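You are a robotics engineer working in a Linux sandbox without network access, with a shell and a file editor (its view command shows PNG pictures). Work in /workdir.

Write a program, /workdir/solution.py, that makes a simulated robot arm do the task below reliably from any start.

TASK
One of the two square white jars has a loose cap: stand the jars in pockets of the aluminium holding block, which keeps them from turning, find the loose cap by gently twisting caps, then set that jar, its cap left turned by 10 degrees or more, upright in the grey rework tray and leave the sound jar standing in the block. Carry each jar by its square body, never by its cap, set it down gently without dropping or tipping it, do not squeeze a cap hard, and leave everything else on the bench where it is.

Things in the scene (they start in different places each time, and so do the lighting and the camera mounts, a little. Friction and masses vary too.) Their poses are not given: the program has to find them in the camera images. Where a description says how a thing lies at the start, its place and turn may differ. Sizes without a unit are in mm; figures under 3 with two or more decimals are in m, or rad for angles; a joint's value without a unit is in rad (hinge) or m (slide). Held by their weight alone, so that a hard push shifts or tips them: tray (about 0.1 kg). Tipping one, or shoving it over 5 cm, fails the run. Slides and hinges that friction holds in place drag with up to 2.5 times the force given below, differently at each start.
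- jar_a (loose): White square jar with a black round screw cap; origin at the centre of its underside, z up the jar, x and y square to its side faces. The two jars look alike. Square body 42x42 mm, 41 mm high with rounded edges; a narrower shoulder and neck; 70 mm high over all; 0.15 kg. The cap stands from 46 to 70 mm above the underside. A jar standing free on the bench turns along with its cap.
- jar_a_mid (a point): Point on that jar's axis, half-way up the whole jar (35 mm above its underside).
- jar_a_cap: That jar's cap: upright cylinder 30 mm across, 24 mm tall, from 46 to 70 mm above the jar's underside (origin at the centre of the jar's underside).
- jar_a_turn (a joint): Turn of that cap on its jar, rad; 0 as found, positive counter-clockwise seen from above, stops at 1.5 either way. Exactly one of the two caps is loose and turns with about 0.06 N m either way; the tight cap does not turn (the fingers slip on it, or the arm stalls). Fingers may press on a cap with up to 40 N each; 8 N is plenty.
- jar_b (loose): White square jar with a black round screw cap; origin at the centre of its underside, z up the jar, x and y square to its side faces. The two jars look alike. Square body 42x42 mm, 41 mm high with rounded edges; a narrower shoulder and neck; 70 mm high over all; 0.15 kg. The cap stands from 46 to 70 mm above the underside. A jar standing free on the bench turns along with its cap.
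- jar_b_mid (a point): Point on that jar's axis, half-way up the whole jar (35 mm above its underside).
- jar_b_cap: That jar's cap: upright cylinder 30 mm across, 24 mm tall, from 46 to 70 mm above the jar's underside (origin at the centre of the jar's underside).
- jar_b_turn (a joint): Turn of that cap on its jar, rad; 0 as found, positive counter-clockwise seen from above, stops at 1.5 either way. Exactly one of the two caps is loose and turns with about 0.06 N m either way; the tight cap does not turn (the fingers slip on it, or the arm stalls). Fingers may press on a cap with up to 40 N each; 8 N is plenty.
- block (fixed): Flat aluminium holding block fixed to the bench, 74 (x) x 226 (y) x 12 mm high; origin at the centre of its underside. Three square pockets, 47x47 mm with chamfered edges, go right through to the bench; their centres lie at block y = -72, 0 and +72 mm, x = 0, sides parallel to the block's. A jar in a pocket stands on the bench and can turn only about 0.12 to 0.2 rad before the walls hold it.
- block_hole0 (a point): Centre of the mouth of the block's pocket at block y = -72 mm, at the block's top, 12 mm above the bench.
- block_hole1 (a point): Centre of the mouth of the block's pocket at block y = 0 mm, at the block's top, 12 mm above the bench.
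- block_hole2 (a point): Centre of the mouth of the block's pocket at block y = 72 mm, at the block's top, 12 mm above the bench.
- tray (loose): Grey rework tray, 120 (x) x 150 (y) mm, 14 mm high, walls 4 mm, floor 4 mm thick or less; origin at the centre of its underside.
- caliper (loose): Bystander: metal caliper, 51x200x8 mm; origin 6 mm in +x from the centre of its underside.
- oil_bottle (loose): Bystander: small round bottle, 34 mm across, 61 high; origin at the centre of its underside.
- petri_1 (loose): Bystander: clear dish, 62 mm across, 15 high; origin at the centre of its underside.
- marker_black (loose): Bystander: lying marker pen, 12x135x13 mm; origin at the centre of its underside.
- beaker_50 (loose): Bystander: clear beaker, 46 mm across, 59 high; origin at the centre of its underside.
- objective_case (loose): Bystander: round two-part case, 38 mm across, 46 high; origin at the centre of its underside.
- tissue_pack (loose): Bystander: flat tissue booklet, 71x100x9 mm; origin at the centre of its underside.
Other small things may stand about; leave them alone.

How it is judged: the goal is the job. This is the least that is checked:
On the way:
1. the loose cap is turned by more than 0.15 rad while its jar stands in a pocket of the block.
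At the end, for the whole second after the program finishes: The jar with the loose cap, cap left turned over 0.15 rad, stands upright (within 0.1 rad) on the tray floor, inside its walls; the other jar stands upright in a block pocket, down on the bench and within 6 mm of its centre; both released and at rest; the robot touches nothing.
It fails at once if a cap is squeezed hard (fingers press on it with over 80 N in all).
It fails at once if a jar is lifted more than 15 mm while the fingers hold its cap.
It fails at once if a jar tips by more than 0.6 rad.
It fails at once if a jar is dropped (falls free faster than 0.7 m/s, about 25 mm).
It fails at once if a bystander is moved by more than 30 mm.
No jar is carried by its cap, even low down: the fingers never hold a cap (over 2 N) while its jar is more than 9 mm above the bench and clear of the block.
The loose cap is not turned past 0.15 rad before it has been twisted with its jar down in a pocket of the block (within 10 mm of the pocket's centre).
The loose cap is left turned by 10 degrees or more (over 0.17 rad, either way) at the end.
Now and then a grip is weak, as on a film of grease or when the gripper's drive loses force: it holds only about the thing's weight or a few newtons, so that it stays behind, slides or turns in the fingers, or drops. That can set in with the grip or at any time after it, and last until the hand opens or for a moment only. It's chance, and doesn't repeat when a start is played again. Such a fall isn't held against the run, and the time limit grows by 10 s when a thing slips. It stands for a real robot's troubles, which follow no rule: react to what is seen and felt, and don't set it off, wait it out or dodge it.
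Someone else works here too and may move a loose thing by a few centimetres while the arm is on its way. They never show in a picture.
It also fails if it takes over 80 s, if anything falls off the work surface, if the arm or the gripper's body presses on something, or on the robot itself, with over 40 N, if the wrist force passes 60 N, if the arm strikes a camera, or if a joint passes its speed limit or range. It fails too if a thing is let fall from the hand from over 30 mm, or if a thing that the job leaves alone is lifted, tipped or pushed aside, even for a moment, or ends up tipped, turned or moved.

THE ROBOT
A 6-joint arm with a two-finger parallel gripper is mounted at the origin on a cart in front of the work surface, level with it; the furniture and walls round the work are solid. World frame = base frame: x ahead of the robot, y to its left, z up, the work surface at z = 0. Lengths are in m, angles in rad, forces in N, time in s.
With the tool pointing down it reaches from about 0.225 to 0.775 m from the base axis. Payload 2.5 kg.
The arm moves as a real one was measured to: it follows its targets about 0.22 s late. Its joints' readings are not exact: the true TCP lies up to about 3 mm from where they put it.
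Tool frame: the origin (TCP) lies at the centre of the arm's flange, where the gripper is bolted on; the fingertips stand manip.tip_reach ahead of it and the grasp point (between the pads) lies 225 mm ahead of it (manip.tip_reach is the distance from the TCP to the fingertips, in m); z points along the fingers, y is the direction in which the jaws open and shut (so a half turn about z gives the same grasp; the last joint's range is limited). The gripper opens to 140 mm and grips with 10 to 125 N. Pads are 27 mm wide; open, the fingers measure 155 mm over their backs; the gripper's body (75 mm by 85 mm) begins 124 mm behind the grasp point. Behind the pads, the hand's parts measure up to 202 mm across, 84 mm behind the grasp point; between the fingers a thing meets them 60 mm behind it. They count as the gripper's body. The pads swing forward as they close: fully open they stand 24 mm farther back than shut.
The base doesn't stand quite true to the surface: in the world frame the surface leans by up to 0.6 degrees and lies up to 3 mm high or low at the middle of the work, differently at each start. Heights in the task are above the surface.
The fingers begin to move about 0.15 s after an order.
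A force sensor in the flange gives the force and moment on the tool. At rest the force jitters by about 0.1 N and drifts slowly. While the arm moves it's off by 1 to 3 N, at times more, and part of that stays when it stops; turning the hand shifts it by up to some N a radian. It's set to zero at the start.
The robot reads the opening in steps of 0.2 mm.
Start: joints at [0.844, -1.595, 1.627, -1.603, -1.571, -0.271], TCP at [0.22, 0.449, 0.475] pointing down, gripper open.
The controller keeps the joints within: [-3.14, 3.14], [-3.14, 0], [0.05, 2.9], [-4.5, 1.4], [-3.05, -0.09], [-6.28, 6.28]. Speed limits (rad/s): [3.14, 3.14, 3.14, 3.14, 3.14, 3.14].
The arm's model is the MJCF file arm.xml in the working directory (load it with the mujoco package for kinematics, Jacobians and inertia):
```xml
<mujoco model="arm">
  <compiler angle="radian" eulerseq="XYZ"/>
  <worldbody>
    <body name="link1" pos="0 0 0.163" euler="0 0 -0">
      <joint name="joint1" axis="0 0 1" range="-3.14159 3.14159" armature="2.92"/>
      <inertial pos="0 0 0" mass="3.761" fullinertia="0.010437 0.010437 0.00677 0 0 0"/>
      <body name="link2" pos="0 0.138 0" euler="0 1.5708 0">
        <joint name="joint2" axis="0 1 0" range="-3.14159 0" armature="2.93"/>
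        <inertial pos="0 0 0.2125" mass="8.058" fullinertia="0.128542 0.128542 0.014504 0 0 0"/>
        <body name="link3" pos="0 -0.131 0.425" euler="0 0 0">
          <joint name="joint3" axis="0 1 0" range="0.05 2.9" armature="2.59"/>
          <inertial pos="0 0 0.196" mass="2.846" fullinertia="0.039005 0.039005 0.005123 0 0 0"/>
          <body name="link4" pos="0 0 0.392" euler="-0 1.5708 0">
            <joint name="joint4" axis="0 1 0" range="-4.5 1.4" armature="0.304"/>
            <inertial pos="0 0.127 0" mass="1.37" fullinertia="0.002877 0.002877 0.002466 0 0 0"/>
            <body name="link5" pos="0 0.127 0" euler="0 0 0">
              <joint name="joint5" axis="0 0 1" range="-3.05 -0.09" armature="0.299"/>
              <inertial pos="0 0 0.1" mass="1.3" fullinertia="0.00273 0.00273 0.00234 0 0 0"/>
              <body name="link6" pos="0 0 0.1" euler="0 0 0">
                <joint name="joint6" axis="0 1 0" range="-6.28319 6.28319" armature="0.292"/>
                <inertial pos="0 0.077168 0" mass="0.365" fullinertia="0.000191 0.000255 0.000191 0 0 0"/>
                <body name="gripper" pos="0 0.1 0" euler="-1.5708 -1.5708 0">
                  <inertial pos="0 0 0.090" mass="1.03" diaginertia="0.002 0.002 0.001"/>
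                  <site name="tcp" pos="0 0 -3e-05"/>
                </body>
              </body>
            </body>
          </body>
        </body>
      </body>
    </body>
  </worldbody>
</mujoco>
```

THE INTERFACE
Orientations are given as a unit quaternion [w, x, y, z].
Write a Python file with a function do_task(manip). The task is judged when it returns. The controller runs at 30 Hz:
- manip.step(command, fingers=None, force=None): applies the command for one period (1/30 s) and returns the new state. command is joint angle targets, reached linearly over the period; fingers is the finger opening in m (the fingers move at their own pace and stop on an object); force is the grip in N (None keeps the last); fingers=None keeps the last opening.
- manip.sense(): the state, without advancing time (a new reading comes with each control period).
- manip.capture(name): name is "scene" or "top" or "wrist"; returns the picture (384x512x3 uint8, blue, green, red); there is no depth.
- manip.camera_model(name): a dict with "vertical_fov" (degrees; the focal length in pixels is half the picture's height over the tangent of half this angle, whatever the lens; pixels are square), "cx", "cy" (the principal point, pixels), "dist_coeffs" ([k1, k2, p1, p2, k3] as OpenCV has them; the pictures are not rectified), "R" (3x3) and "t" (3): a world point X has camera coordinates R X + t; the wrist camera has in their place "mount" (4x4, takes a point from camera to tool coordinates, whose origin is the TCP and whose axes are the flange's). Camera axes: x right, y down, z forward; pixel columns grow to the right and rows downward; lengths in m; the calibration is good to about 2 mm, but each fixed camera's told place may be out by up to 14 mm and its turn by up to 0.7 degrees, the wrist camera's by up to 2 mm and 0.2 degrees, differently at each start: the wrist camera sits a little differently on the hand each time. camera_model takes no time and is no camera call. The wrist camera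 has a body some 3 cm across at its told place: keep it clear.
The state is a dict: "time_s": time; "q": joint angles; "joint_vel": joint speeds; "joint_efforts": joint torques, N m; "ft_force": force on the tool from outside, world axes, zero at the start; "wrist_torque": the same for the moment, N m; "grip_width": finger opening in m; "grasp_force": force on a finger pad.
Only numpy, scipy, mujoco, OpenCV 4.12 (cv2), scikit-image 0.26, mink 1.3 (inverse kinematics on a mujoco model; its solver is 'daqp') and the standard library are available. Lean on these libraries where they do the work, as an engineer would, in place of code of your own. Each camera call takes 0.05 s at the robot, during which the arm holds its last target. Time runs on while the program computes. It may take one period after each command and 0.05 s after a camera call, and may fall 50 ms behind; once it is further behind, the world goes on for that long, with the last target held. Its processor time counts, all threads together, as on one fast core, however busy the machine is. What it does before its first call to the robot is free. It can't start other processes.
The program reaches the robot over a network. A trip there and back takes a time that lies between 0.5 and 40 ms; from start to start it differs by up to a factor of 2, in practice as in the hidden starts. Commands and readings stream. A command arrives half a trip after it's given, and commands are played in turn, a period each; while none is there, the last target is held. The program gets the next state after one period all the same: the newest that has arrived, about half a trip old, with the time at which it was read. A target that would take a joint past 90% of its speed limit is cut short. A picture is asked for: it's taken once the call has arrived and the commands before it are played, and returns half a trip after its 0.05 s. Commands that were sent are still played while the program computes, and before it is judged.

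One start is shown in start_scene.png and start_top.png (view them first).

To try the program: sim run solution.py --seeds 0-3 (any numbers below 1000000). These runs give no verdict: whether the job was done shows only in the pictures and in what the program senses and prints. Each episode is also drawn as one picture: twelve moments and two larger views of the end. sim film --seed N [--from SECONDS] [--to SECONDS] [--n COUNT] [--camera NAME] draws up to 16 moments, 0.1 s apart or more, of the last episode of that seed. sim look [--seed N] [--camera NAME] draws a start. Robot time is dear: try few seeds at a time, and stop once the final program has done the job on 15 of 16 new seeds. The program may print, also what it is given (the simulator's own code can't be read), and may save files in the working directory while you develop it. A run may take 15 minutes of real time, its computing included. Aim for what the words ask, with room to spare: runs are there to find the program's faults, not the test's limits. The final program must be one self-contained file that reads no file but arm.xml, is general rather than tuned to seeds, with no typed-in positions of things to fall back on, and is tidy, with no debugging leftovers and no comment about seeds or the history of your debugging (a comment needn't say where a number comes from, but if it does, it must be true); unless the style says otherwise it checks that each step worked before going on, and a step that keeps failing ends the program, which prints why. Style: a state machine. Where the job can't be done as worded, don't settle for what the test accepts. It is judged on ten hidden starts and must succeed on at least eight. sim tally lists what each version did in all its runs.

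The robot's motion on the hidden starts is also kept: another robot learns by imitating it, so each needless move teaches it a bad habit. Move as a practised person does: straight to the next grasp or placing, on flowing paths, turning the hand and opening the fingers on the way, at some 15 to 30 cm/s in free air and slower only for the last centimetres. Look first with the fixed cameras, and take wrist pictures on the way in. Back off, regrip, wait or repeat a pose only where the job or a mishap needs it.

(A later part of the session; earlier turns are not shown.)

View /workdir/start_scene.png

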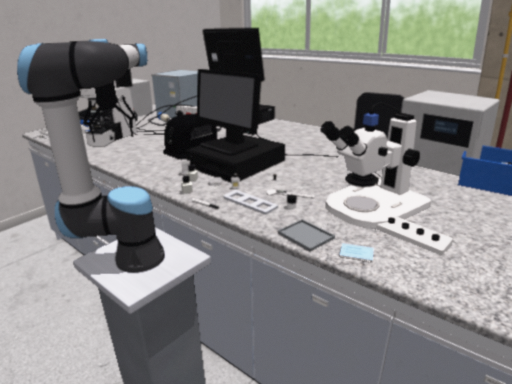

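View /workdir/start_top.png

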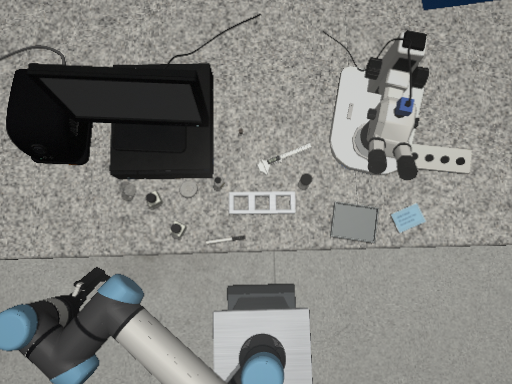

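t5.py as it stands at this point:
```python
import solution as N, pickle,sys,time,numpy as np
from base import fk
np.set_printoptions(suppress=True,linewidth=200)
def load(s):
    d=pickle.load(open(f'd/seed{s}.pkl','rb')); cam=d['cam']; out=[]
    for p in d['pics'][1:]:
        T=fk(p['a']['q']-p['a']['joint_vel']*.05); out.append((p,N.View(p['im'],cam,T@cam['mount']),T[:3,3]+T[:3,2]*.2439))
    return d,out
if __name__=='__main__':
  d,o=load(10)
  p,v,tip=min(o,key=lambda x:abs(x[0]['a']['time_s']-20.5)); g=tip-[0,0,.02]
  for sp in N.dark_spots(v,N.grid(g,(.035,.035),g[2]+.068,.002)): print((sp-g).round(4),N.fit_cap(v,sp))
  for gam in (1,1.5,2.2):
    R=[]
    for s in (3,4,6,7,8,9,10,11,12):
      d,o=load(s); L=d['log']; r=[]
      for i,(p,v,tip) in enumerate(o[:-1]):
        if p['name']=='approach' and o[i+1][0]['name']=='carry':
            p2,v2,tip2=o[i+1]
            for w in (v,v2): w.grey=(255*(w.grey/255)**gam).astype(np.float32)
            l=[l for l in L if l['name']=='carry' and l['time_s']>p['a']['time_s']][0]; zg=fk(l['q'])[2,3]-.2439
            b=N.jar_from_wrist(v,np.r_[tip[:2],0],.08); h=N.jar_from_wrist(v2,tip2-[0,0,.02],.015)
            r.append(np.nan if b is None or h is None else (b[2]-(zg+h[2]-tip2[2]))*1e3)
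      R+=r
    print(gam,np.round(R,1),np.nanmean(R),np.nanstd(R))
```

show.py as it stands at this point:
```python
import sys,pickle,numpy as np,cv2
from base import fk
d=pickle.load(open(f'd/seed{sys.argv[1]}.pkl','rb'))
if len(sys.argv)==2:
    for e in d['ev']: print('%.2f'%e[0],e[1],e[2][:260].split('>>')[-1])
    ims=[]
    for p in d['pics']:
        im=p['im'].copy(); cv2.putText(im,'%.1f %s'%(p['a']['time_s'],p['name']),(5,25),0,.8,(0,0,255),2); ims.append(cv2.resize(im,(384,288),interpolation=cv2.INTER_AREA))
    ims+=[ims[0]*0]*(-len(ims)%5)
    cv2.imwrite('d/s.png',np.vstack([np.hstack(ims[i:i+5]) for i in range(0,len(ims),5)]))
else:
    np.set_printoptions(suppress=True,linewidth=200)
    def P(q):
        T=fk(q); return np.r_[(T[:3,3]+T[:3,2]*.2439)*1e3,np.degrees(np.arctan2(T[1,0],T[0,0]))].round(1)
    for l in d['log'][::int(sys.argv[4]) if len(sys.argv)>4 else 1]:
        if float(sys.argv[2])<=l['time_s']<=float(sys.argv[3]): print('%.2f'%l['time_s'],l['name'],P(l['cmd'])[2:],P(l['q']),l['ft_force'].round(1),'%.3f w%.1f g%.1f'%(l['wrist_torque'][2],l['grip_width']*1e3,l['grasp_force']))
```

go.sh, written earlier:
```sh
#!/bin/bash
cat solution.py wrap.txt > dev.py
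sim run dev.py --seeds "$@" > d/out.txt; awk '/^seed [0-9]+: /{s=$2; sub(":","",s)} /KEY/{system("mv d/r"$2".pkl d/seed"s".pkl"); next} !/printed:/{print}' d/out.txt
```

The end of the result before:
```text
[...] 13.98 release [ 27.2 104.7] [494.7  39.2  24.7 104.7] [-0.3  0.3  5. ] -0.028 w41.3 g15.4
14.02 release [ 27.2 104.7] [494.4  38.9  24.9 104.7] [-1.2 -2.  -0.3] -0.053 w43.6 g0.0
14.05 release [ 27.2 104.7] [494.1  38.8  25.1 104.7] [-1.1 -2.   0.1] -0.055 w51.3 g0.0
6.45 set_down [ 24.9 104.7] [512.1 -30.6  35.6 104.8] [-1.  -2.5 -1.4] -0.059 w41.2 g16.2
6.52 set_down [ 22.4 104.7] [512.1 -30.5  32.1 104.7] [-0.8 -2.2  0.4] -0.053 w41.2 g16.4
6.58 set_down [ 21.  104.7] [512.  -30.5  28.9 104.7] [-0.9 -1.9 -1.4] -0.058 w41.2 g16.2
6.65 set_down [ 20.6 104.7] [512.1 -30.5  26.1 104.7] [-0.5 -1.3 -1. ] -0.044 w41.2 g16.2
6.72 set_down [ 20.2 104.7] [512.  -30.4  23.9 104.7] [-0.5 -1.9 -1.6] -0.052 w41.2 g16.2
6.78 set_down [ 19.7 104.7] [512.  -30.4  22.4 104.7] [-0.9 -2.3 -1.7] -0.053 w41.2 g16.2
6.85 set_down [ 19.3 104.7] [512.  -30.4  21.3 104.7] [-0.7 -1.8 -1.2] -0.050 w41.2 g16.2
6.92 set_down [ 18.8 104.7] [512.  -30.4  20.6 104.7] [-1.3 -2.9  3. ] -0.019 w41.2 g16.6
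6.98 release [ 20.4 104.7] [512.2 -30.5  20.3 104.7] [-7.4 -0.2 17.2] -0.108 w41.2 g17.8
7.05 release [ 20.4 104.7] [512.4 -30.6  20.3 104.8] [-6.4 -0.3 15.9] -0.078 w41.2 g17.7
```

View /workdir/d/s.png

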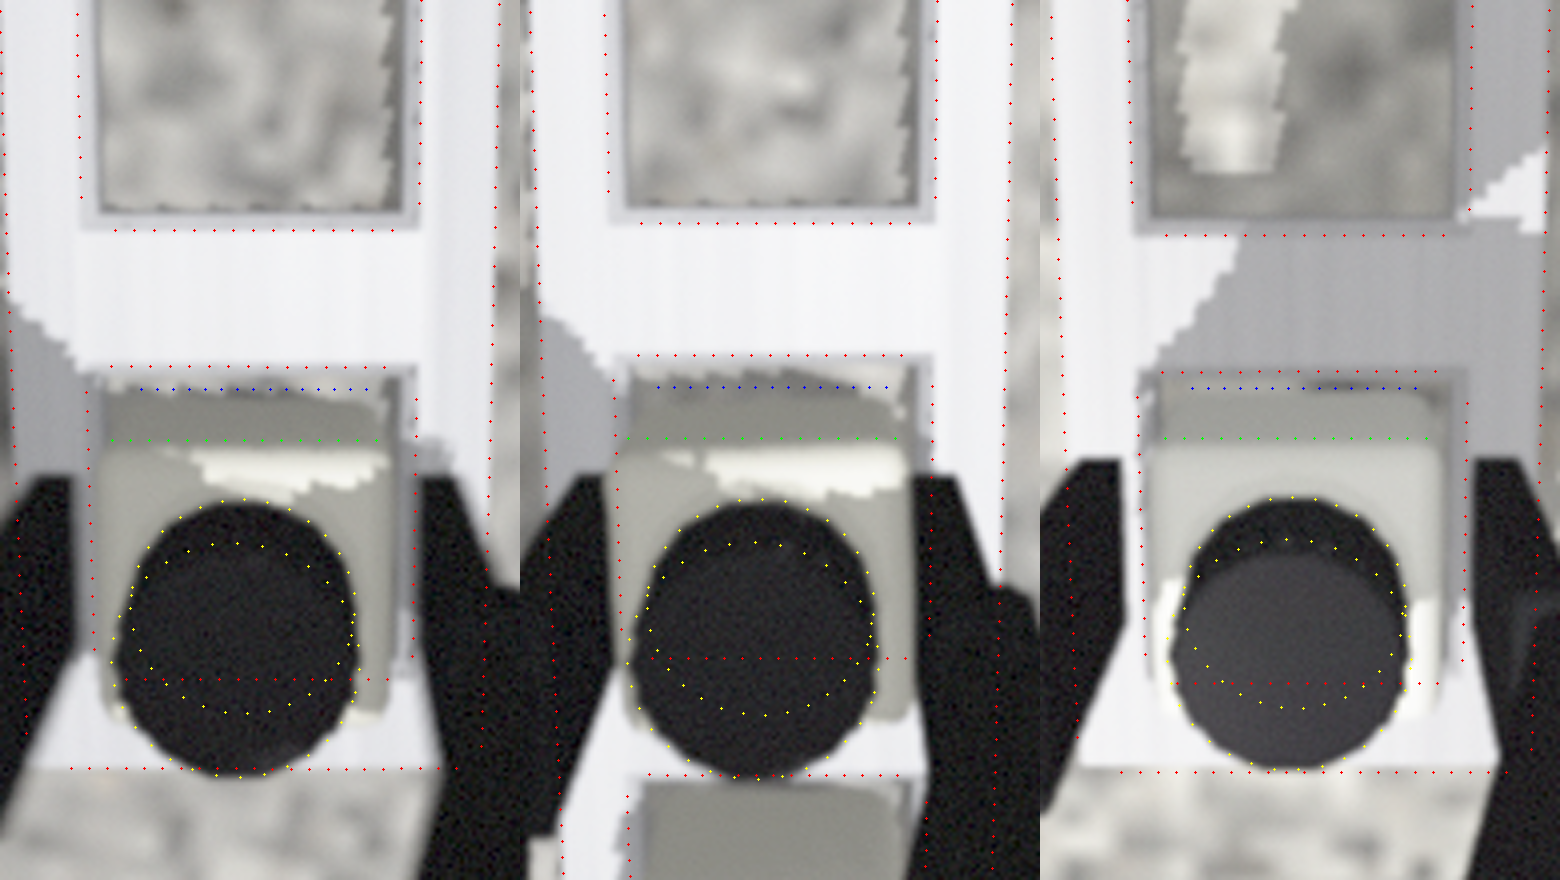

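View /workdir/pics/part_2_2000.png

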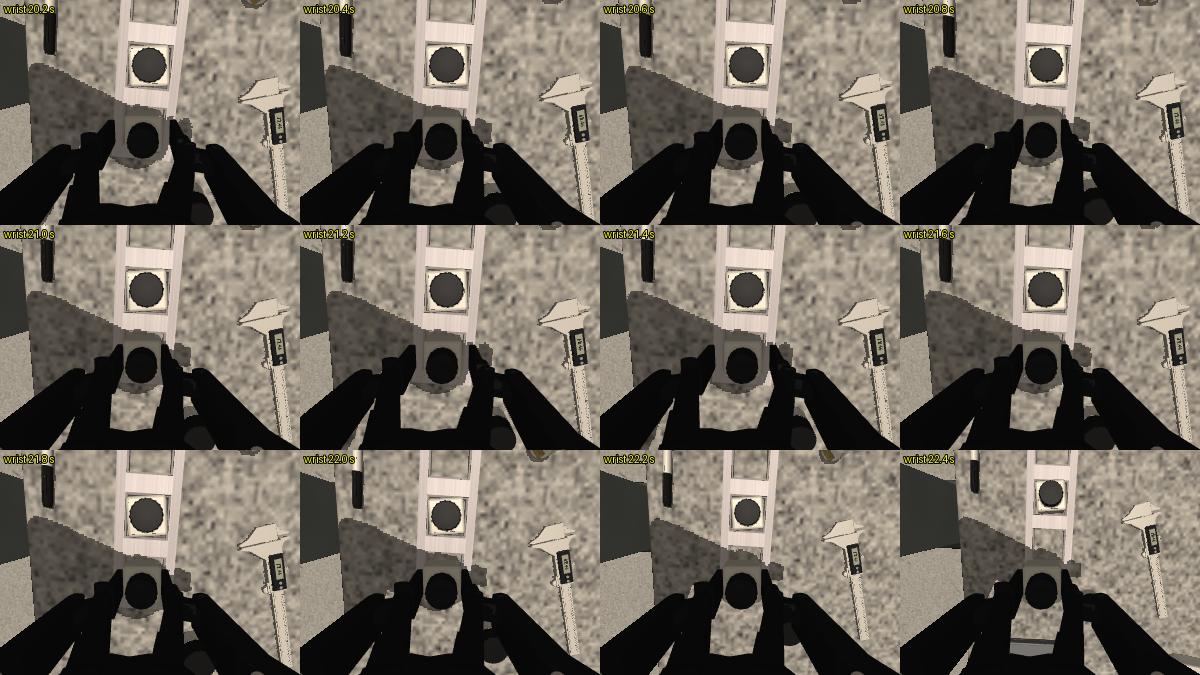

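```bash
cd /workdir; python - <<'E'
from t5 import *
import cv2
d,o=load(2001); ims=[]
for t in (10.56,12.3,12.95,13.17,13.85):
    p,v,tip=min(o,key=lambda x:abs(x[0]['a']['time_s']-t)); im=cv2.resize((255*(p['im'][165:295,190:285]/255.)**.6).astype(np.uint8),None,fx=4,fy=4,interpolation=cv2.INTER_CUBIC)
    for y in range(0,520,40): cv2.line(im,(0,y),(20,y),(0,0,255)); cv2.line(im,(170,y),(190,y),(0,0,255))
    ims.append(im)
cv2.imwrite('d/s.png',np.hstack(ims))
# in-pocket offsets seen at the release pictures (hand at rest), and width of each body grip
import glob,re
num=lambda t,k=0:np.array([float(x) for x in re.findall(r'\[([^]]*)\]',t)[k].split()])
for s in (100,101,103,104,105,106,108,109,110,111,113,115,116,120,121,2001):
    d,o=load(s); r=''
    for p,v,tip in [x for x in o if x[0]['name']=='release'][:2]:
        t=p['a']['time_s']; T=fk(p['a']['q']); yaw=np.arctan2(T[1,0],T[0,0])
        B=num([e for e in d['ev'] if 'see_dest' in e[1] and e[0]<=t][-1][2])/[1e3,1e3,1e3,57.3]
        w=N.View(p['im'],d['cam'],T@d['cam']['mount']); v=N.View(p['im'],d['cam'],T@d['cam']['mount']); w.hide_hand(np.r_[tip,yaw]); B2=N.fit_block(w,B); b=N.jar_from_wrist(v,tip-[0,0,.02],.02)
        if b is None or B2 is None: continue
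        b2=v.slide(b+[0,0,.058],B2[2]+.046); l=lambda b:((b-B2[:3])@N.rot(B2[3]))*1e3
        wd=[x for x in d['log'] if x['time_s']<t-1.2][-1]['grip_width']*1e3
        r+=f' | dz {l(b)[2]+12:.1f} dy {N.wrap(l(b)[1],72):.1f} -> {N.wrap(l(b2)[1],72):.1f} blockz static-moving {(B2[2]-B[2])*1e3:.1f} dB {(B2[1]-B[1])*1e3:.1f} w {wd:.1f}'
    print(s,r)
E
```

View /workdir/d/s.png

```text
100  | dz 2.7 dy 0.3 -> -0.7 blockz static-moving 2.0 dB -0.4 w 41.2 | dz 1.8 dy 0.1 -> -0.5 blockz static-moving 2.0 dB -0.1 w 41.2
101  | dz 0.5 dy -0.1 -> -0.3 blockz static-moving 0.8 dB -0.3 w 41.2 | dz 0.7 dy -0.2 -> -0.5 blockz static-moving 1.5 dB -0.1 w 41.2
103  | dz 2.4 dy -0.3 -> -1.2 blockz static-moving -0.4 dB -0.1 w 41.2 | dz 2.3 dy 0.2 -> -0.6 blockz static-moving -0.4 dB -0.2 w 41.2
104  | dz 1.7 dy -0.5 -> -1.1 blockz static-moving -0.9 dB 0.1 w 41.2 | dz 1.8 dy -0.2 -> -0.9 blockz static-moving -0.8 dB -0.1 w 41.3
105  | dz 2.2 dy 0.1 -> -0.7 blockz static-moving 0.3 dB -0.1 w 41.3 | dz 1.1 dy -0.1 -> -0.5 blockz static-moving 0.5 dB -0.2 w 41.2
106  | dz 1.9 dy -0.0 -> -0.7 blockz static-moving 0.5 dB -0.1 w 41.2 | dz 1.5 dy -0.1 -> -0.7 blockz static-moving -0.5 dB -0.2 w 41.2
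108  | dz 1.7 dy 0.3 -> -0.3 blockz static-moving -0.3 dB -0.6 w 41.2 | dz 1.4 dy 0.1 -> -0.4 blockz static-moving -0.0 dB -0.3 w 41.2
109  | dz 1.9 dy 0.1 -> -0.5 blockz static-moving -0.1 dB -0.2 w 41.2 | dz 1.6 dy 0.2 -> -0.3 blockz static-moving 0.8 dB -0.1 w 41.2
110  | dz 4.4 dy -1.4 -> -3.0 blockz static-moving -4.8 dB 0.9 w 39.8 | dz 1.4 dy 0.1 -> -0.3 blockz static-moving -0.5 dB -0.2 w 41.3
111  | dz 1.8 dy 0.0 -> -0.6 blockz static-moving -0.1 dB -0.5 w 41.2 | dz 3.0 dy 0.6 -> -0.5 blockz static-moving -0.7 dB -0.5 w 41.2
113  | dz 0.7 dy -0.4 -> -0.7 blockz static-moving -0.0 dB 0.1 w 41.2 | dz 0.7 dy -0.3 -> -0.6 blockz static-moving -1.8 dB -0.1 w 41.2
115  | dz 1.0 dy 1.1 -> 0.7 blockz static-moving 1.7 dB -0.5 w 41.3 | dz 3.1 dy 0.4 -> -0.7 blockz static-moving 5.1 dB 0.1 w 41.3
116  | dz 0.2 dy 0.2 -> 0.1 blockz static-moving 1.1 dB -0.2 w 41.5 | dz 0.1 dy 0.3 -> 0.3 blockz static-moving 0.7 dB -0.1 w 41.3
120  | dz 1.6 dy 0.4 -> -0.1 blockz static-moving 1.5 dB -0.4 w 41.3 | dz 0.8 dy 0.1 -> -0.2 blockz static-moving 1.3 dB -0.0 w 41.3
121  | dz 3.1 dy -0.1 -> -1.3 blockz static-moving 0.9 dB -0.6 w 41.2 | dz 2.2 dy -0.2 -> -1.0 blockz static-moving 2.4 dB -0.6 w 41.2
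2001  | dz 1.9 dy -0.5 -> -1.2 blockz static-moving 1.3 dB 0.2 w 41.2 | dz 0.8 dy 6.6 -> 6.3 blockz static-moving 0.6 dB 0.1 w 42.1
```

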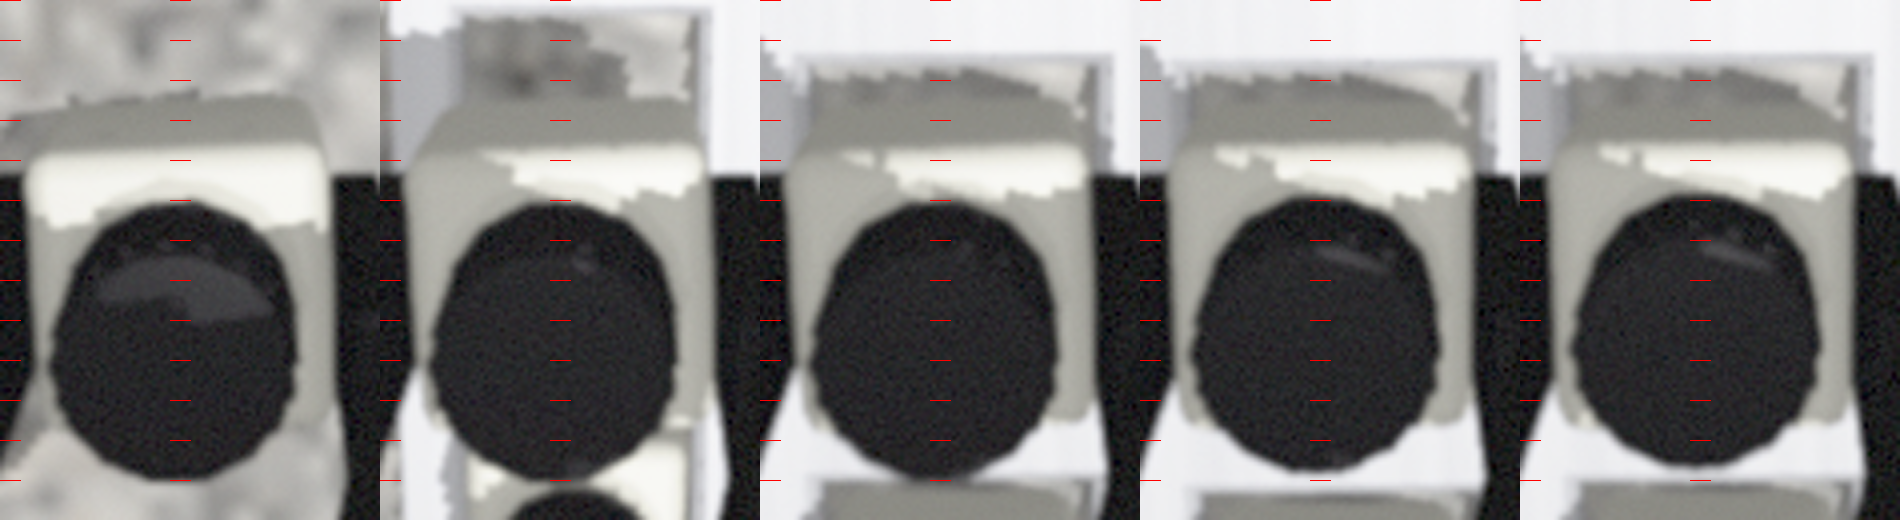

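```bash
cd /workdir; ./go.sh 2000; python show.py 2000 | tail -22 | cut -c1-150; python - <<'E'
from t5 import *
import glob,re
# in-hand skew: repeatability and agreement with the opening
for s in (10,101,103,108,109,111,113,115,116,120,121,2000,2001):
    d,o=load(s); r=''
    for p,v,tip in o:
        if p['name'] in('carry','set_down'):
            T=fk(p['a']['q']-p['a']['joint_vel']*.05); b=N.jar_from_wrist(v,tip-[0,0,.02],.02)
            if b is not None: r+=' %+.0f(%.1f)'%(np.degrees(N.wrap(N.body_yaw(v,b)-np.arctan2(T[1,0],T[0,0]),np.pi/2)),p['a']['grip_width']*1e3)
    print(s,r)
E
```

```text
seed 2000: ran (25.22 s, 0.42 s of it while the program computed)
  peaks (forces smoothed over 0.04 s; joint_speed as a share of its limit): {'wrist_N': 19.51, 'joint_speed': 0.36}; upsets: ['jar_a was moved 18 mm at 1.2 s']
    15.4 s: the cap in pocket 1 is tight
    18.6 s: the cap in pocket 0 is loose
    done: the jar with the loose cap is in the tray, and the sound one is in the block
    scores [0.36, 0.67, 0.62, 0.37, 0.46] twisted [0.68, 0.12] touch [0.9, 0.3, 1.7]
seed 2000 drawn, picture: /workdir/pics/film_53_2000.png
1 run
14.60 twist 
15.43    twist tight twisted 0.12
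15.43 choose 
15.43 grip_cap 
16.87 twist 
18.60    twist loose twisted 0.68
18.60 square_up 
18.75    see_jar True [488.1 -58.2   7.8   2. ] hand [488.3 -58.7  57.3 130.9] goal [488.3 -58.7  57.3  91.3]
19.12 grip_body 
19.92 carry 
20.27    see_held True [ -0.    0.1 -24. ]
21.52    see_held True [  0.    0.1 -24. ]
21.52    see_destination True [ 449.1 -299.9    6.2   -5. ] hand [ 441.8 -265.9  120.8   85.4]
21.52 set_down 
22.10    see_held True [  0.1   0.1 -24. ]
22.10    see_destination True [ 449.1 -299.9    6.2   -5. ] hand [ 435.2 -289.7   90.2   85. ]
23.07    until_borne 0.0017144260116469245 [-1.4  1.4  7.8]
23.07 release 
23.32    see_jar True [ 435.2 -288.6   11.5   86. ] hand [ 435.1 -288.7   34.8   85. ] goal [ 435.1 -288.7   35.    85. ]
23.32 choose 
23.32 withdraw 
23.93    withdraw None None
10  -0(41.8) -1(41.8) -0(41.8) -2(41.3) -1(41.3) -1(41.3) -1(42.7) -2(42.5) -1(42.5) +0(42.5) +0(42.5) -0(42.5)
101  +0(41.2) -1(41.2) +0(41.2) -0(41.2) +1(41.2) +0(41.2) -5(42.5) -5(42.5) -1(42.5)
103  -0(41.2) +0(41.2) +1(41.2) +0(41.2) +1(41.2) -1(41.2) -9(43.1) -6(43.1) -7(43.1)
108  -0(41.2) -1(41.2) -1(41.2) +0(41.2) -1(41.2) -1(41.2) -0(42.1) -5(42.1) -2(42.1)
109  +2(41.2) -1(41.2) -1(41.2) +2(41.2) -3(41.2) -1(41.2) -0(41.3) -1(41.3) -1(41.3)
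111  +0(41.2) -0(41.2) +0(41.2) +0(41.2) +0(41.2) -0(41.2) +0(41.2) -2(42.2) -5(42.2) -5(42.2)
113  -0(41.2) -2(41.2) -2(41.2) -0(41.2) -2(41.2) -2(41.2) -8(43.3) -7(43.3) -6(43.3)
115  +0(41.3) -1(41.3) +1(41.3) +0(41.3) -0(41.3) -2(41.3) -0(41.2) +1(41.2) +0(41.2)
116  -2(41.5) -2(41.5) -1(41.5) -2(41.3) -3(41.3) -4(41.3) -2(41.2) +0(41.2) -0(41.2)
120  -2(41.3) -0(41.3) -1(41.3) -2(41.3) -2(41.3) -1(41.3) -2(41.3) -0(41.3) +0(41.3) -2(41.3)
121  +0(41.2) -2(41.2) -1(41.2) -2(41.2) -2(41.2) -1(41.2) -0(41.2) -1(41.2) +2(41.2)
2000  +0(41.2) +1(41.2) -1(41.2) +0(41.2) +1(41.2) -0(41.2) -0(41.2) -2(41.2) -1(41.2)
2001  -2(41.2) -0(41.2) -1(41.2) +0(42.1) -1(42.1) -1(42.1) -1(41.3) -1(41.3) -1(41.3)
```

```bash
cd /workdir && cat -n solution.py | sed -n 1,430p
```

```bash
cd /workdir && cat -n solution.py | sed -n 430,900p
```

```bash
cd /workdir && cat go.sh wrap.txt show.py t5.py ov.py pic.py; ls d; sim tally
```

```text
     1	"""Stand two jars in the holding block, find the loose cap by twisting, and put that jar in the tray.
     2	
     3	The top camera gives the rough layout, wrist pictures taken on the way in give exact places, and the
     4	flange sensor tells when a jar touches down and whether a cap turns. A pose is (x, y, z, yaw): for
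     5	the hand, of the point between the fingertips; for a jar, of the centre of its underside; for the
     6	block and the tray, of the centre of the face seen from above.
     7	"""
     8	from collections import Counter, deque
     9	from dataclasses import dataclass
    10	
    11	import cv2
    12	import mink
    13	import mujoco
    14	import numpy as np
    15	from scipy.optimize import least_squares
    16	from skimage.feature import peak_local_max
    17	
    18	# The things (m).
    19	JAR_WIDTH, BODY_TOP = 0.042, 0.041
    20	CAP_RADIUS = 0.015
    21	CAP_LOW, CAP_HIGH = 0.048, 0.068        # the part of the cap between its rounded edges
    22	BLOCK_SIZE, BLOCK_TOP = (0.074, 0.226), 0.012
    23	POCKET_MOUTH, POCKET_YS = 0.051, (-0.072, 0.0, 0.072)
    24	TRAY_FLOOR_SIZE, TRAY_FLOOR = (0.112, 0.142), 0.004
    25	TRAY_SPOT = (-0.015, 0.010, 0.0)        # off centre, to keep the wrist away from what stands behind
    26	
    27	# The robot.
    28	PERIOD = 1 / 30
    29	PICTURE_AGE = 0.055                     # s from the middle of an exposure to the state that follows it
    30	REACH = (0.30, 0.75)
    31	CAMERA_LEFT = np.pi / 2                 # hand yaw with the wrist camera on the robot's left
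    32	SPEED, TURN_SPEED = 0.26, 1.3           # m/s, rad/s
    33	
    34	# Fingertip heights above the bench, and the height at which a jar's underside travels.
    35	BODY_GRIP_Z, CAP_GRIP_Z = 0.020, 0.052
    36	HOVER_Z, TRAVEL_Z, SEARCH_Z = 0.090, 0.120, 0.200
    37	CARRY_Z = 0.092
    38	SEEN_TO_FELT = 0.002                    # a held jar touches down about this much sooner than pictures say
    39	
    40	# Gripping and feeling.
    41	OPEN = 0.060
    42	SHUT_ON_BODY = 0.035                    # wider than a cap, so that a slipping jar is never caught by it
    43	SHUT_ON_CAP = 0.020
    44	BODY_FORCE, FIRM_FORCE, CAP_FORCE = 16.0, 36.0, 16.0
    45	TOUCH_FORCE, BUMP_FORCE = 2.3, 15.0
    46	CAP_PRESS = 9.0                         # N down on a cap while twisting it
    47	TIGHT_TORQUE = 0.25                     # N m, well over what a loose cap needs
    48	TORQUE_DRIFT = 0.15                     # N m by which the reading may shift per radian that the hand turns
    49	POCKET_PLAY = 0.2                       # rad that a jar may turn before its pocket holds it
    50	TWIST, LOOSE_TURN = 0.75, POCKET_PLAY + 0.3
    51	MAX_TRIES = 4
    52	
    53	
    54	class Failure(Exception):
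    55	    """The job cannot go on."""
    56	
    57	
    58	# ---------------------------------------------------------------- geometry
    59	
    60	def wrap(angle, period):
    61	    """The angle's equivalent within half a period of zero."""
    62	    return (angle + period / 2) % period - period / 2
    63	
    64	
    65	def rot(yaw):
    66	    c, s = np.cos(yaw), np.sin(yaw)
    67	    return np.array([[c, -s, 0], [s, c, 0], [0, 0, 1]])
    68	
    69	
    70	def place(pose, points):
    71	    """World coordinates of points given in the frame of a pose."""
    72	    return np.asarray(points) @ rot(pose[3]).T + pose[:3]
    73	
    74	
    75	def gap(a, b):
    76	    """Level distance between two poses."""
    77	    return np.hypot(a[0] - b[0], a[1] - b[1])
    78	
    79	
    80	def grid(centre, half, z, step):
    81	    """Level grid of points; rows run along x and columns along y."""
    82	    nx, ny = (int(round(h / step)) for h in half)
    83	    x, y = np.mgrid[-nx:nx + 1, -ny:ny + 1] * step
    84	    return np.dstack([x + centre[0], y + centre[1], np.full_like(x, z)])
    85	
    86	
    87	def workspace(z, step):
    88	    """Grid over all that the arm can reach ahead of it."""
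    89	    return grid((np.mean(REACH), 0), (np.ptp(REACH) / 2 + 0.03, REACH[1]), z, step)
    90	
    91	
    92	def within_reach(points):
    93	    radius = np.hypot(points[..., 0], points[..., 1])
    94	    return (radius > REACH[0]) & (radius < REACH[1])
    95	
    96	
    97	def box_distance(x, y, size):
    98	    """Signed distance from the sides of a centred rectangle, negative inside."""
    99	    return np.maximum(np.abs(x) - size[0] / 2, np.abs(y) - size[1] / 2)
   100	
   101	
   102	def block_face(x, y):
   103	    pockets = [box_distance(x, y - centre, (POCKET_MOUTH, POCKET_MOUTH)) for centre in POCKET_YS]
   104	    return np.maximum(box_distance(x, y, BLOCK_SIZE), -np.min(pockets, axis=0))
   105	
   106	
   107	def tray_face(x, y):
   108	    return box_distance(x, y, TRAY_FLOOR_SIZE)
   109	
   110	
   111	def block_outline():
   112	    """Points along the edges of the block's top face, and their normals pointing off that face."""
   113	    points, normals = [], []
   114	    rectangles = [(BLOCK_SIZE, 0, 1)] + [((POCKET_MOUTH, POCKET_MOUTH), y, -1) for y in POCKET_YS]
   115	    for size, y, sign in rectangles:
   116	        for normal in np.array([[1, 0, 0], [-1, 0, 0], [0, 1, 0], [0, -1, 0]]):
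   117	            tangent = normal[[1, 0, 2]]
   118	            half_across, half_along = (np.abs(v[:2]) @ size / 2 for v in (normal, tangent))
   119	            for along in np.arange(0.004 - half_along, half_along - 0.004, 0.003):
   120	                points.append(normal * half_across + tangent * along + [0, y, 0])
   121	                normals.append(normal * sign)
   122	    return np.array(points), np.array(normals)
   123	
   124	
   125	BLOCK_OUTLINE = block_outline()
   126	
   127	
   128	# ---------------------------------------------------------------- vision
   129	
   130	class View:
   131	    """A picture and the camera that took it; `pose` (4x4) takes camera to world coordinates."""
   132	
   133	    def __init__(self, image, model, pose):
   134	        self.colour = image.astype(np.float32)
   135	        self.grey = cv2.cvtColor(self.colour, cv2.COLOR_BGR2GRAY)
   136	        self.focal = image.shape[0] / 2 / np.tan(np.radians(model["vertical_fov"]) / 2)
   137	        self.model = model
   138	        self.axes, self.origin = pose[:3, :3], pose[:3, 3]
   139	
   140	    def project(self, points):
   141	        """Pixel columns and rows of world points; points far off the axis land outside the picture."""
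   142	        local = (points - self.origin) @ self.axes
   143	        x, y = local[..., 0] / local[..., 2], local[..., 1] / local[..., 2]
   144	        k1, k2, p1, p2, k3 = self.model["dist_coeffs"]
   145	        r2 = x * x + y * y
   146	        gain = np.where(r2 < 1, 1 + r2 * (k1 + r2 * (k2 + r2 * k3)), 1)
   147	        u = self.focal * (x * gain + 2 * p1 * x * y + p2 * (r2 + 2 * x * x)) + self.model["cx"]
   148	        v = self.focal * (y * gain + 2 * p2 * x * y + p1 * (r2 + 2 * y * y)) + self.model["cy"]
   149	        return u.astype(np.float32), v.astype(np.float32)
   150	
   151	    def sample(self, image, points):
   152	        """Values of `self.grey` or `self.colour` at a 2-D array of world points; NaN where unseen."""
   153	        return cv2.remap(image, *self.project(points), cv2.INTER_LINEAR, borderValue=(np.nan,) * 3)
   154	
   155	    def slide(self, points, z):
   156	        """The points moved along their lines of sight to the height z."""
   157	        rays = points - self.origin
   158	        return self.origin + rays * ((z - self.origin[2]) / rays[..., 2])[..., None]
   159	
   160	    def pixel_size(self, point):
   161	        return np.linalg.norm(point[:3] - self.origin) / self.focal
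   162	
   163	    def hide_hand(self, hand):
   164	        """Marks as unseen the part of a wrist picture that the fingers and a held jar cover."""
   165	        for front, half_width, low in ((0.024, 0.034, -0.025), (0.020, 0.085, 0.050)):
   166	            corners = [[front, side * half_width, z] for side, z in ((-1, low), (1, low), (1, 0.16), (-1, 0.16))]
   167	            polygon = np.stack(self.project(place(hand, corners)), axis=1).astype(np.int32)
   168	            for image in (self.colour, self.grey):
   169	                cv2.fillConvexPoly(image, polygon, (np.nan,) * 3)
   170	
   171	
   172	def roughness(grey):
   173	    """+1 on speckle and edges, -1 on plain surfaces, 0 where nothing is seen."""
   174	    level = np.log(grey + 10)
   175	    slope = cv2.Sobel(level, -1, 1, 0) ** 2 + cv2.Sobel(level, -1, 0, 1) ** 2
   176	    plain = 0.2 ** 2
   177	    return np.nan_to_num((slope - plain) / (slope + plain))
   178	
   179	
   180	def match_face(view, points, allowed, face, yaws):
   181	    """Pose and score (below 1) of the best match, at an allowed point, to a plain face with a rough border."""
   182	    grey = view.sample(view.grey, points)
   183	    local = grid((0, 0), (0.125, 0.125), 0, points[1, 0, 0] - points[0, 0, 0])
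   184	
   185	    def template(yaw):
   186	        turned = local @ rot(yaw)
   187	        distance = face(turned[..., 0], turned[..., 1])
   188	        inside, border = distance < -0.004, np.abs(distance - 0.002) < 0.003
   189	        return (border / border.sum() - inside / inside.sum()) / 2
   190	
   191	    def correlate(image, kernel):
   192	        return cv2.filter2D(image.astype(np.float32), -1, kernel.astype(np.float32), borderType=cv2.BORDER_CONSTANT)
   193	
   194	    rough = roughness(grey)
   195	    weight = allowed / (correlate(np.isfinite(grey), np.abs(template(np.median(yaws)))) + 0.15)
   196	    best_pose, best_score = None, -np.inf
   197	    for yaw in yaws:
   198	        score = correlate(rough, template(yaw)) * weight
   199	        cell = np.unravel_index(score.argmax(), score.shape)
   200	        if score[cell] > best_score:
   201	            best_pose, best_score = np.r_[points[cell], yaw], score[cell]
   202	    return best_pose, best_score
   203	
   204	
   205	def face_from_above(view, face, z, step):
   206	    """Pose and score of a face anywhere within reach in the top camera's picture."""
   207	    points = workspace(z, step)
   208	    return match_face(view, points, within_reach(points), face, np.radians(np.arange(-90, 90, 5)))
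   209	
   210	
   211	def face_from_wrist(view, face, guess, radius, turn):
   212	    """Pose and score of a face within a distance and a turn of its guessed pose."""
   213	    points = grid(guess, (radius + 0.07, radius + 0.115), guess[2], 0.002)
   214	    near = np.linalg.norm(points - guess[:3], axis=2) < radius
   215	    return match_face(view, points, near, face, guess[3] + np.linspace(-turn, turn, 5))
   216	
   217	
   218	def first_edges(profiles, threshold, span):
   219	    """Fractional index of the first edge over the threshold in each colour profile; NaN if none.
   220	
   221	    An edge lies half-way up to the level reached within `span` samples, which blur does not shift.
   222	    """
   223	    change = np.nan_to_num(np.linalg.norm(profiles - profiles[:, :1], axis=2))
   224	    first = (change > threshold[:, None]).argmax(axis=1)[:, None]
   225	    index = np.arange(change.shape[1])
   226	    half = np.where(index <= first + span, change, 0).max(axis=1, keepdims=True) / 2
   227	    past = (change > half).argmax(axis=1)[:, None]
   228	    high, low = np.take_along_axis(change, past, 1), np.take_along_axis(change, past - 1, 1)
   229	    return np.where(first > 0, past - (high - half) / (np.abs(high - low) + 1e-6), np.nan)[:, 0]
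   230	
   231	
   232	def fit_block(view, pose):
   233	    """Refines the block's pose from where its top face's colour ends; None if too few edges fit."""
   234	    points, normals = BLOCK_OUTLINE
   235	    pixel = view.pixel_size(pose)
   236	    offsets = np.arange(-0.005, 0.005, pixel / 2)
   237	    height = pose[2]
   238	    for _ in range(2):
   239	        world, outward = place(pose, points), normals @ rot(pose[3]).T
   240	        profiles = view.sample(view.colour, world[:, None] + outward[:, None] * offsets[:, None])
   241	        profiles[:, 0] = profiles[:, :3].mean(axis=1)
   242	        edges = first_edges(profiles, 6 + 0.1 * profiles[:, 0].mean(axis=1), 5)
   243	        found = np.isfinite(edges)
   244	        if found.sum() < 60:
   245	            return None
   246	        seen = world[found] + outward[found] * (offsets[0] + edges[found] * pixel / 2)[:, None]
   247	
   248	        def misses(p):
   249	            local = (view.slide(seen, p[2]) - p[:3]) @ rot(p[3])
   250	            across = ((local - points[found]) * normals[found]).sum(axis=1)
   251	            return np.r_[(across - p[4]) / pixel, (p[2] - height) / 0.003, p[4] / 0.001]
   252	
   253	        # The fifth unknown is how far glare or blur seems to move all edges outward.
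   254	        fit = least_squares(misses, np.r_[pose, 0], loss="cauchy", f_scale=0.7,
   255	                            x_scale=[pixel, pixel, 4 * pixel, 0.01, pixel], ftol=1e-4)
   256	        pose = fit.x[:4]
   257	    fitting = np.abs(fit.fun[:-2]) < 1
   258	    return pose if np.abs(normals[found][fitting, :2]).sum(axis=0).min() >= 15 else None
   259	
   260	
   261	def dark_spots(view, points):
   262	    """Centres of cap-sized dark spots with lighter surroundings."""
   263	    step = points[1, 0, 0] - points[0, 0, 0]
   264	    grey = view.sample(view.grey, points)
   265	    level = np.log(np.nan_to_num(grey) + 10)
   266	    local = grid((0, 0), (0.025, 0.025), 0, step)
   267	    radius, bearing = np.hypot(local[..., 0], local[..., 1]), np.arctan2(local[..., 1], local[..., 0])
   268	
   269	    def mean(mask):
   270	        return cv2.filter2D(level, -1, (mask / mask.sum()).astype(np.float32))
   271	
   272	    ring = (radius > 0.017) & (radius < 0.025)
   273	    sectors = [mean(ring & (np.cos(bearing - a) > 0.85)) for a in np.arange(6) * np.pi / 3]
   274	    contrast = np.sort(sectors, axis=0)[1:4].mean(axis=0) - mean(radius < 0.013)
   275	    cells = peak_local_max(contrast * (within_reach(points) & np.isfinite(grey)), threshold_abs=0.25,
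   276	                           min_distance=int(0.015 / step), num_peaks=12, exclude_border=False)
   277	    return [points[tuple(cell)] for cell in cells]
   278	
   279	
   280	def fit_cap(view, spot):
   281	    """Fits an upright dark cylinder whose top is at the spot's height; None if there is none.
   282	
   283	    Returns the centre of its top, its radius, and the number of outline points that fit.
   284	    """
   285	    pixel = view.pixel_size(spot)
   286	    bearings = np.linspace(0, 2 * np.pi, 72, endpoint=False)
   287	    outward = np.c_[np.cos(bearings), np.sin(bearings), 0 * bearings]
   288	    drop = np.array([0, 0, CAP_HIGH - CAP_LOW])
   289	    span = np.clip(0.006 / pixel, 3, 10)
   290	
   291	    def fit_outline(starts, length, guess, least_shade=0.0):
   292	        steps = np.arange(0, length, pixel / 2)
   293	        profiles = view.sample(view.grey, starts[:, None] + outward[:, None] * steps[:, None])
   294	        profiles[:, 0] = shade = np.maximum(profiles[:, 0], least_shade)
   295	        edges = first_edges(np.maximum(profiles, shade[:, None])[..., None], 10 + 0.15 * shade, span)
   296	        found = np.isfinite(edges)
   297	        if found.sum() < len(bearings) / 2:
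   298	            return None
   299	        upper = starts[found] + outward[found] * edges[found, None] * pixel / 2
   300	        side = (view.slide(upper, spot[2] - drop[2]) - upper)[:, :2]
   301	
   302	        def misses(cap):
   303	            offset = cap[:2] - upper[:, :2]
   304	            along = np.clip((offset * side).sum(axis=1) / (side * side).sum(axis=1), 0, 1)
   305	            return (np.linalg.norm(offset - along[:, None] * side, axis=1) - cap[2]) / pixel
   306	
   307	        for loss in ("soft_l1", "cauchy"):
   308	            fit = least_squares(misses, guess, loss=loss, f_scale=0.5, x_scale=pixel, ftol=1e-3)
   309	            guess = fit.x
   310	        return np.r_[fit.x[:2], spot[2]], fit.x[2], np.sum(np.abs(fit.fun) < 1)
   311	
   312	    def fit_twice(least_shade):
   313	        rough = fit_outline(spot + 0.005 * outward, 0.025, [*spot[:2], CAP_RADIUS], least_shade)
   314	        if rough is None:
   315	            return None
   316	        upper = rough[0] + rough[1] * outward
   317	        lower = view.slide(upper - drop, spot[2])
   318	        outline = np.where(((lower - upper) * outward).sum(axis=1, keepdims=True) > 0, lower, upper)
   319	        return fit_outline(outline - 3 * pixel * outward, 9 * pixel, [*rough[0][:2], rough[1]])
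   320	
   321	    # A shadow may cross the cap, so the shade of its lit part is guessed from inside and from outside.
   322	    inside, outside = view.sample(view.grey, spot + np.multiply.outer([0.007, 0.021], outward))
   323	    caps = [fit_twice(shade) for shade in (np.percentile(inside, 90), 0.3 * np.median(np.nan_to_num(outside)))]
   324	    return max((cap for cap in caps if cap and cap[2] >= 0.6 * len(bearings)), key=lambda cap: cap[2], default=None)
   325	
   326	
   327	def body_yaw(view, base):
   328	    """Turn, modulo a quarter turn, at which the square body's upper edges show best."""
   329	    pixel = view.pixel_size(base)
   330	    yaws = np.radians(np.arange(0, 360, 2))
   331	    normal = np.c_[np.cos(yaws), np.sin(yaws), 0 * yaws][:, None, None]
   332	    tangent = np.c_[-np.sin(yaws), np.cos(yaws), 0 * yaws][:, None, None]
   333	    along = np.linspace(-0.017, 0.017, 20)[:, None, None]
   334	    across = (JAR_WIDTH / 2 - 0.0005 + pixel * np.arange(-2, 3))[:, None]
   335	    points = base + [0, 0, BODY_TOP - 0.002] + normal * across + tangent * along
   336	    level = np.log(view.sample(view.colour, points.reshape(-1, 5, 3)) + 10).reshape(points.shape)
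   337	    steps = np.nan_to_num(level[:, :, 2:] - level[:, :, :-2])
   338	    at_cap = view.slide(points[:, :, 2], base[2] + CAP_HIGH) - base
   339	    steps[np.hypot(at_cap[..., 0], at_cap[..., 1]) < CAP_RADIUS + 2 * pixel] = 0
   340	    steps /= np.linalg.norm(steps, axis=3, keepdims=True) + 0.15
   341	    score = np.linalg.norm(steps.mean(axis=1), axis=2).max(axis=1).reshape(4, -1).mean(axis=0)
   342	    return yaws[score.argmax()]
   343	
   344	
   345	def jars_from_above(view):
   346	    """Poses of the jars standing on the bench in the top camera's picture, the surest first."""
   347	    caps = [fit_cap(view, spot) for spot in dark_spots(view, workspace(CAP_HIGH, 0.0025))]
   348	    caps = sorted((cap for cap in caps if cap), key=lambda cap: -cap[2])
   349	    bases = [top - [0, 0, CAP_HIGH] for top, radius, _ in caps if abs(radius - CAP_RADIUS) < 0.002]
   350	    return [np.r_[base, body_yaw(view, base)] for base in bases]
   351	
   352	
   353	def jar_from_wrist(view, guess, radius, others=(), lowest=-np.inf):
   354	    """Underside centre of the jar nearest the guess, or None.
   355	
   356	    The cap's apparent size tells the height. Blur shrinks the cap, so the height is kept above `lowest`.
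   357	    """
   358	    points = grid(guess, (radius + 0.02, radius + 0.02), guess[2] + CAP_HIGH, 0.002)
   359	    for spot in sorted(dark_spots(view, points), key=lambda spot: gap(spot, guess)):
   360	        cap = fit_cap(view, spot)
   361	        if cap is None:
   362	            continue
   363	        z = view.origin[2] + (cap[0][2] - view.origin[2]) * CAP_RADIUS / cap[1] - CAP_HIGH
   364	        base = view.slide(cap[0], max(z, lowest) + CAP_HIGH) - [0, 0, CAP_HIGH]
   365	        if (gap(base, guess) < radius and -0.03 < z - guess[2] < 0.02
   366	                and all(gap(base, other) > 0.03 for other in others)):
   367	            return base
   368	    return None
   369	
   370	
   371	def clutter(view, hand):
   372	    """How much stands where the open fingers would go.
   373	
   374	    Glassware shows as a plain patch and is low enough to meet only the pads; dark equipment may also
   375	    meet the wider links above them.
   376	    """
   377	    local = grid((0, 0), (0.024, 0.069), 0, 0.003)
   378	    grey = view.sample(view.grey, place(np.r_[hand[:2], 0.04, hand[3]], local))
   379	    aside = np.abs(local[..., 1])
   380	    plain = (cv2.blur(roughness(grey), (5, 5)) < -0.1) & (aside < 0.05)
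   381	    dark = grey < 0.35 * np.nanmedian(grey)
   382	    return np.mean((plain | dark)[aside > 0.034])
   383	
   384	
   385	# ---------------------------------------------------------------- motion
   386	
   387	def move_time(distance, turn=0.0):
   388	    return 0.3 + max(abs(distance) / SPEED, abs(turn) / TURN_SPEED)
   389	
   390	
   391	class Arm:
   392	    """Moves the hand, pointing down, along a sum of smooth strokes, which may overlap."""
   393	
   394	    def __init__(self, manip):
   395	        model = mujoco.MjModel.from_xml_path("arm.xml")
   396	        self.commanded, self.measured = mink.Configuration(model), mink.Configuration(model)
   397	        self.task = mink.FrameTask("tcp", "site", position_cost=1.0, orientation_cost=1.0)
   398	        self.manip = manip
   399	        self.state = manip.sense()
   400	        self.commanded.update(self.state["q"])
   401	        self.history = deque([self.state], maxlen=30)
   402	        self.opening = self.grip = None
   403	        self.camera_shift = np.zeros(3)     # correction to the wrist camera's told place, in the hand's frame
   404	        self.clock = 0.0
   405	        self.halt()
   406	
   407	    def tool(self, q):
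   408	        self.measured.update(q)
   409	        return self.measured.get_transform_frame_to_world("tcp", "site").as_matrix()
   410	
   411	    def hand(self, tool):
   412	        yaw = CAMERA_LEFT + wrap(np.arctan2(tool[1, 0], tool[0, 0]) - CAMERA_LEFT, 2 * np.pi)
   413	        return np.r_[tool[:3, 3] + tool[:3, 2] * self.manip.tip_reach, yaw]
   414	
   415	    @property
   416	    def pose(self):
   417	        """Where the hand is now; `goal` is where it will be after all strokes."""
   418	        return self.hand(self.tool(self.state["q"]))
   419	
   420	    @property
   421	    def time_left(self):
   422	        return max([start + duration - self.clock for start, duration, _ in self.strokes], default=0.0)
   423	
   424	    @property
   425	    def width(self):
   426	        return self.state["grip_width"]
   427	
   428	    def felt(self, key, samples):
   429	        """Mean of the latest readings of one entry of the state."""
   430	        return np.mean([state[key] for state in list(self.history)[-samples:]], axis=0)
```

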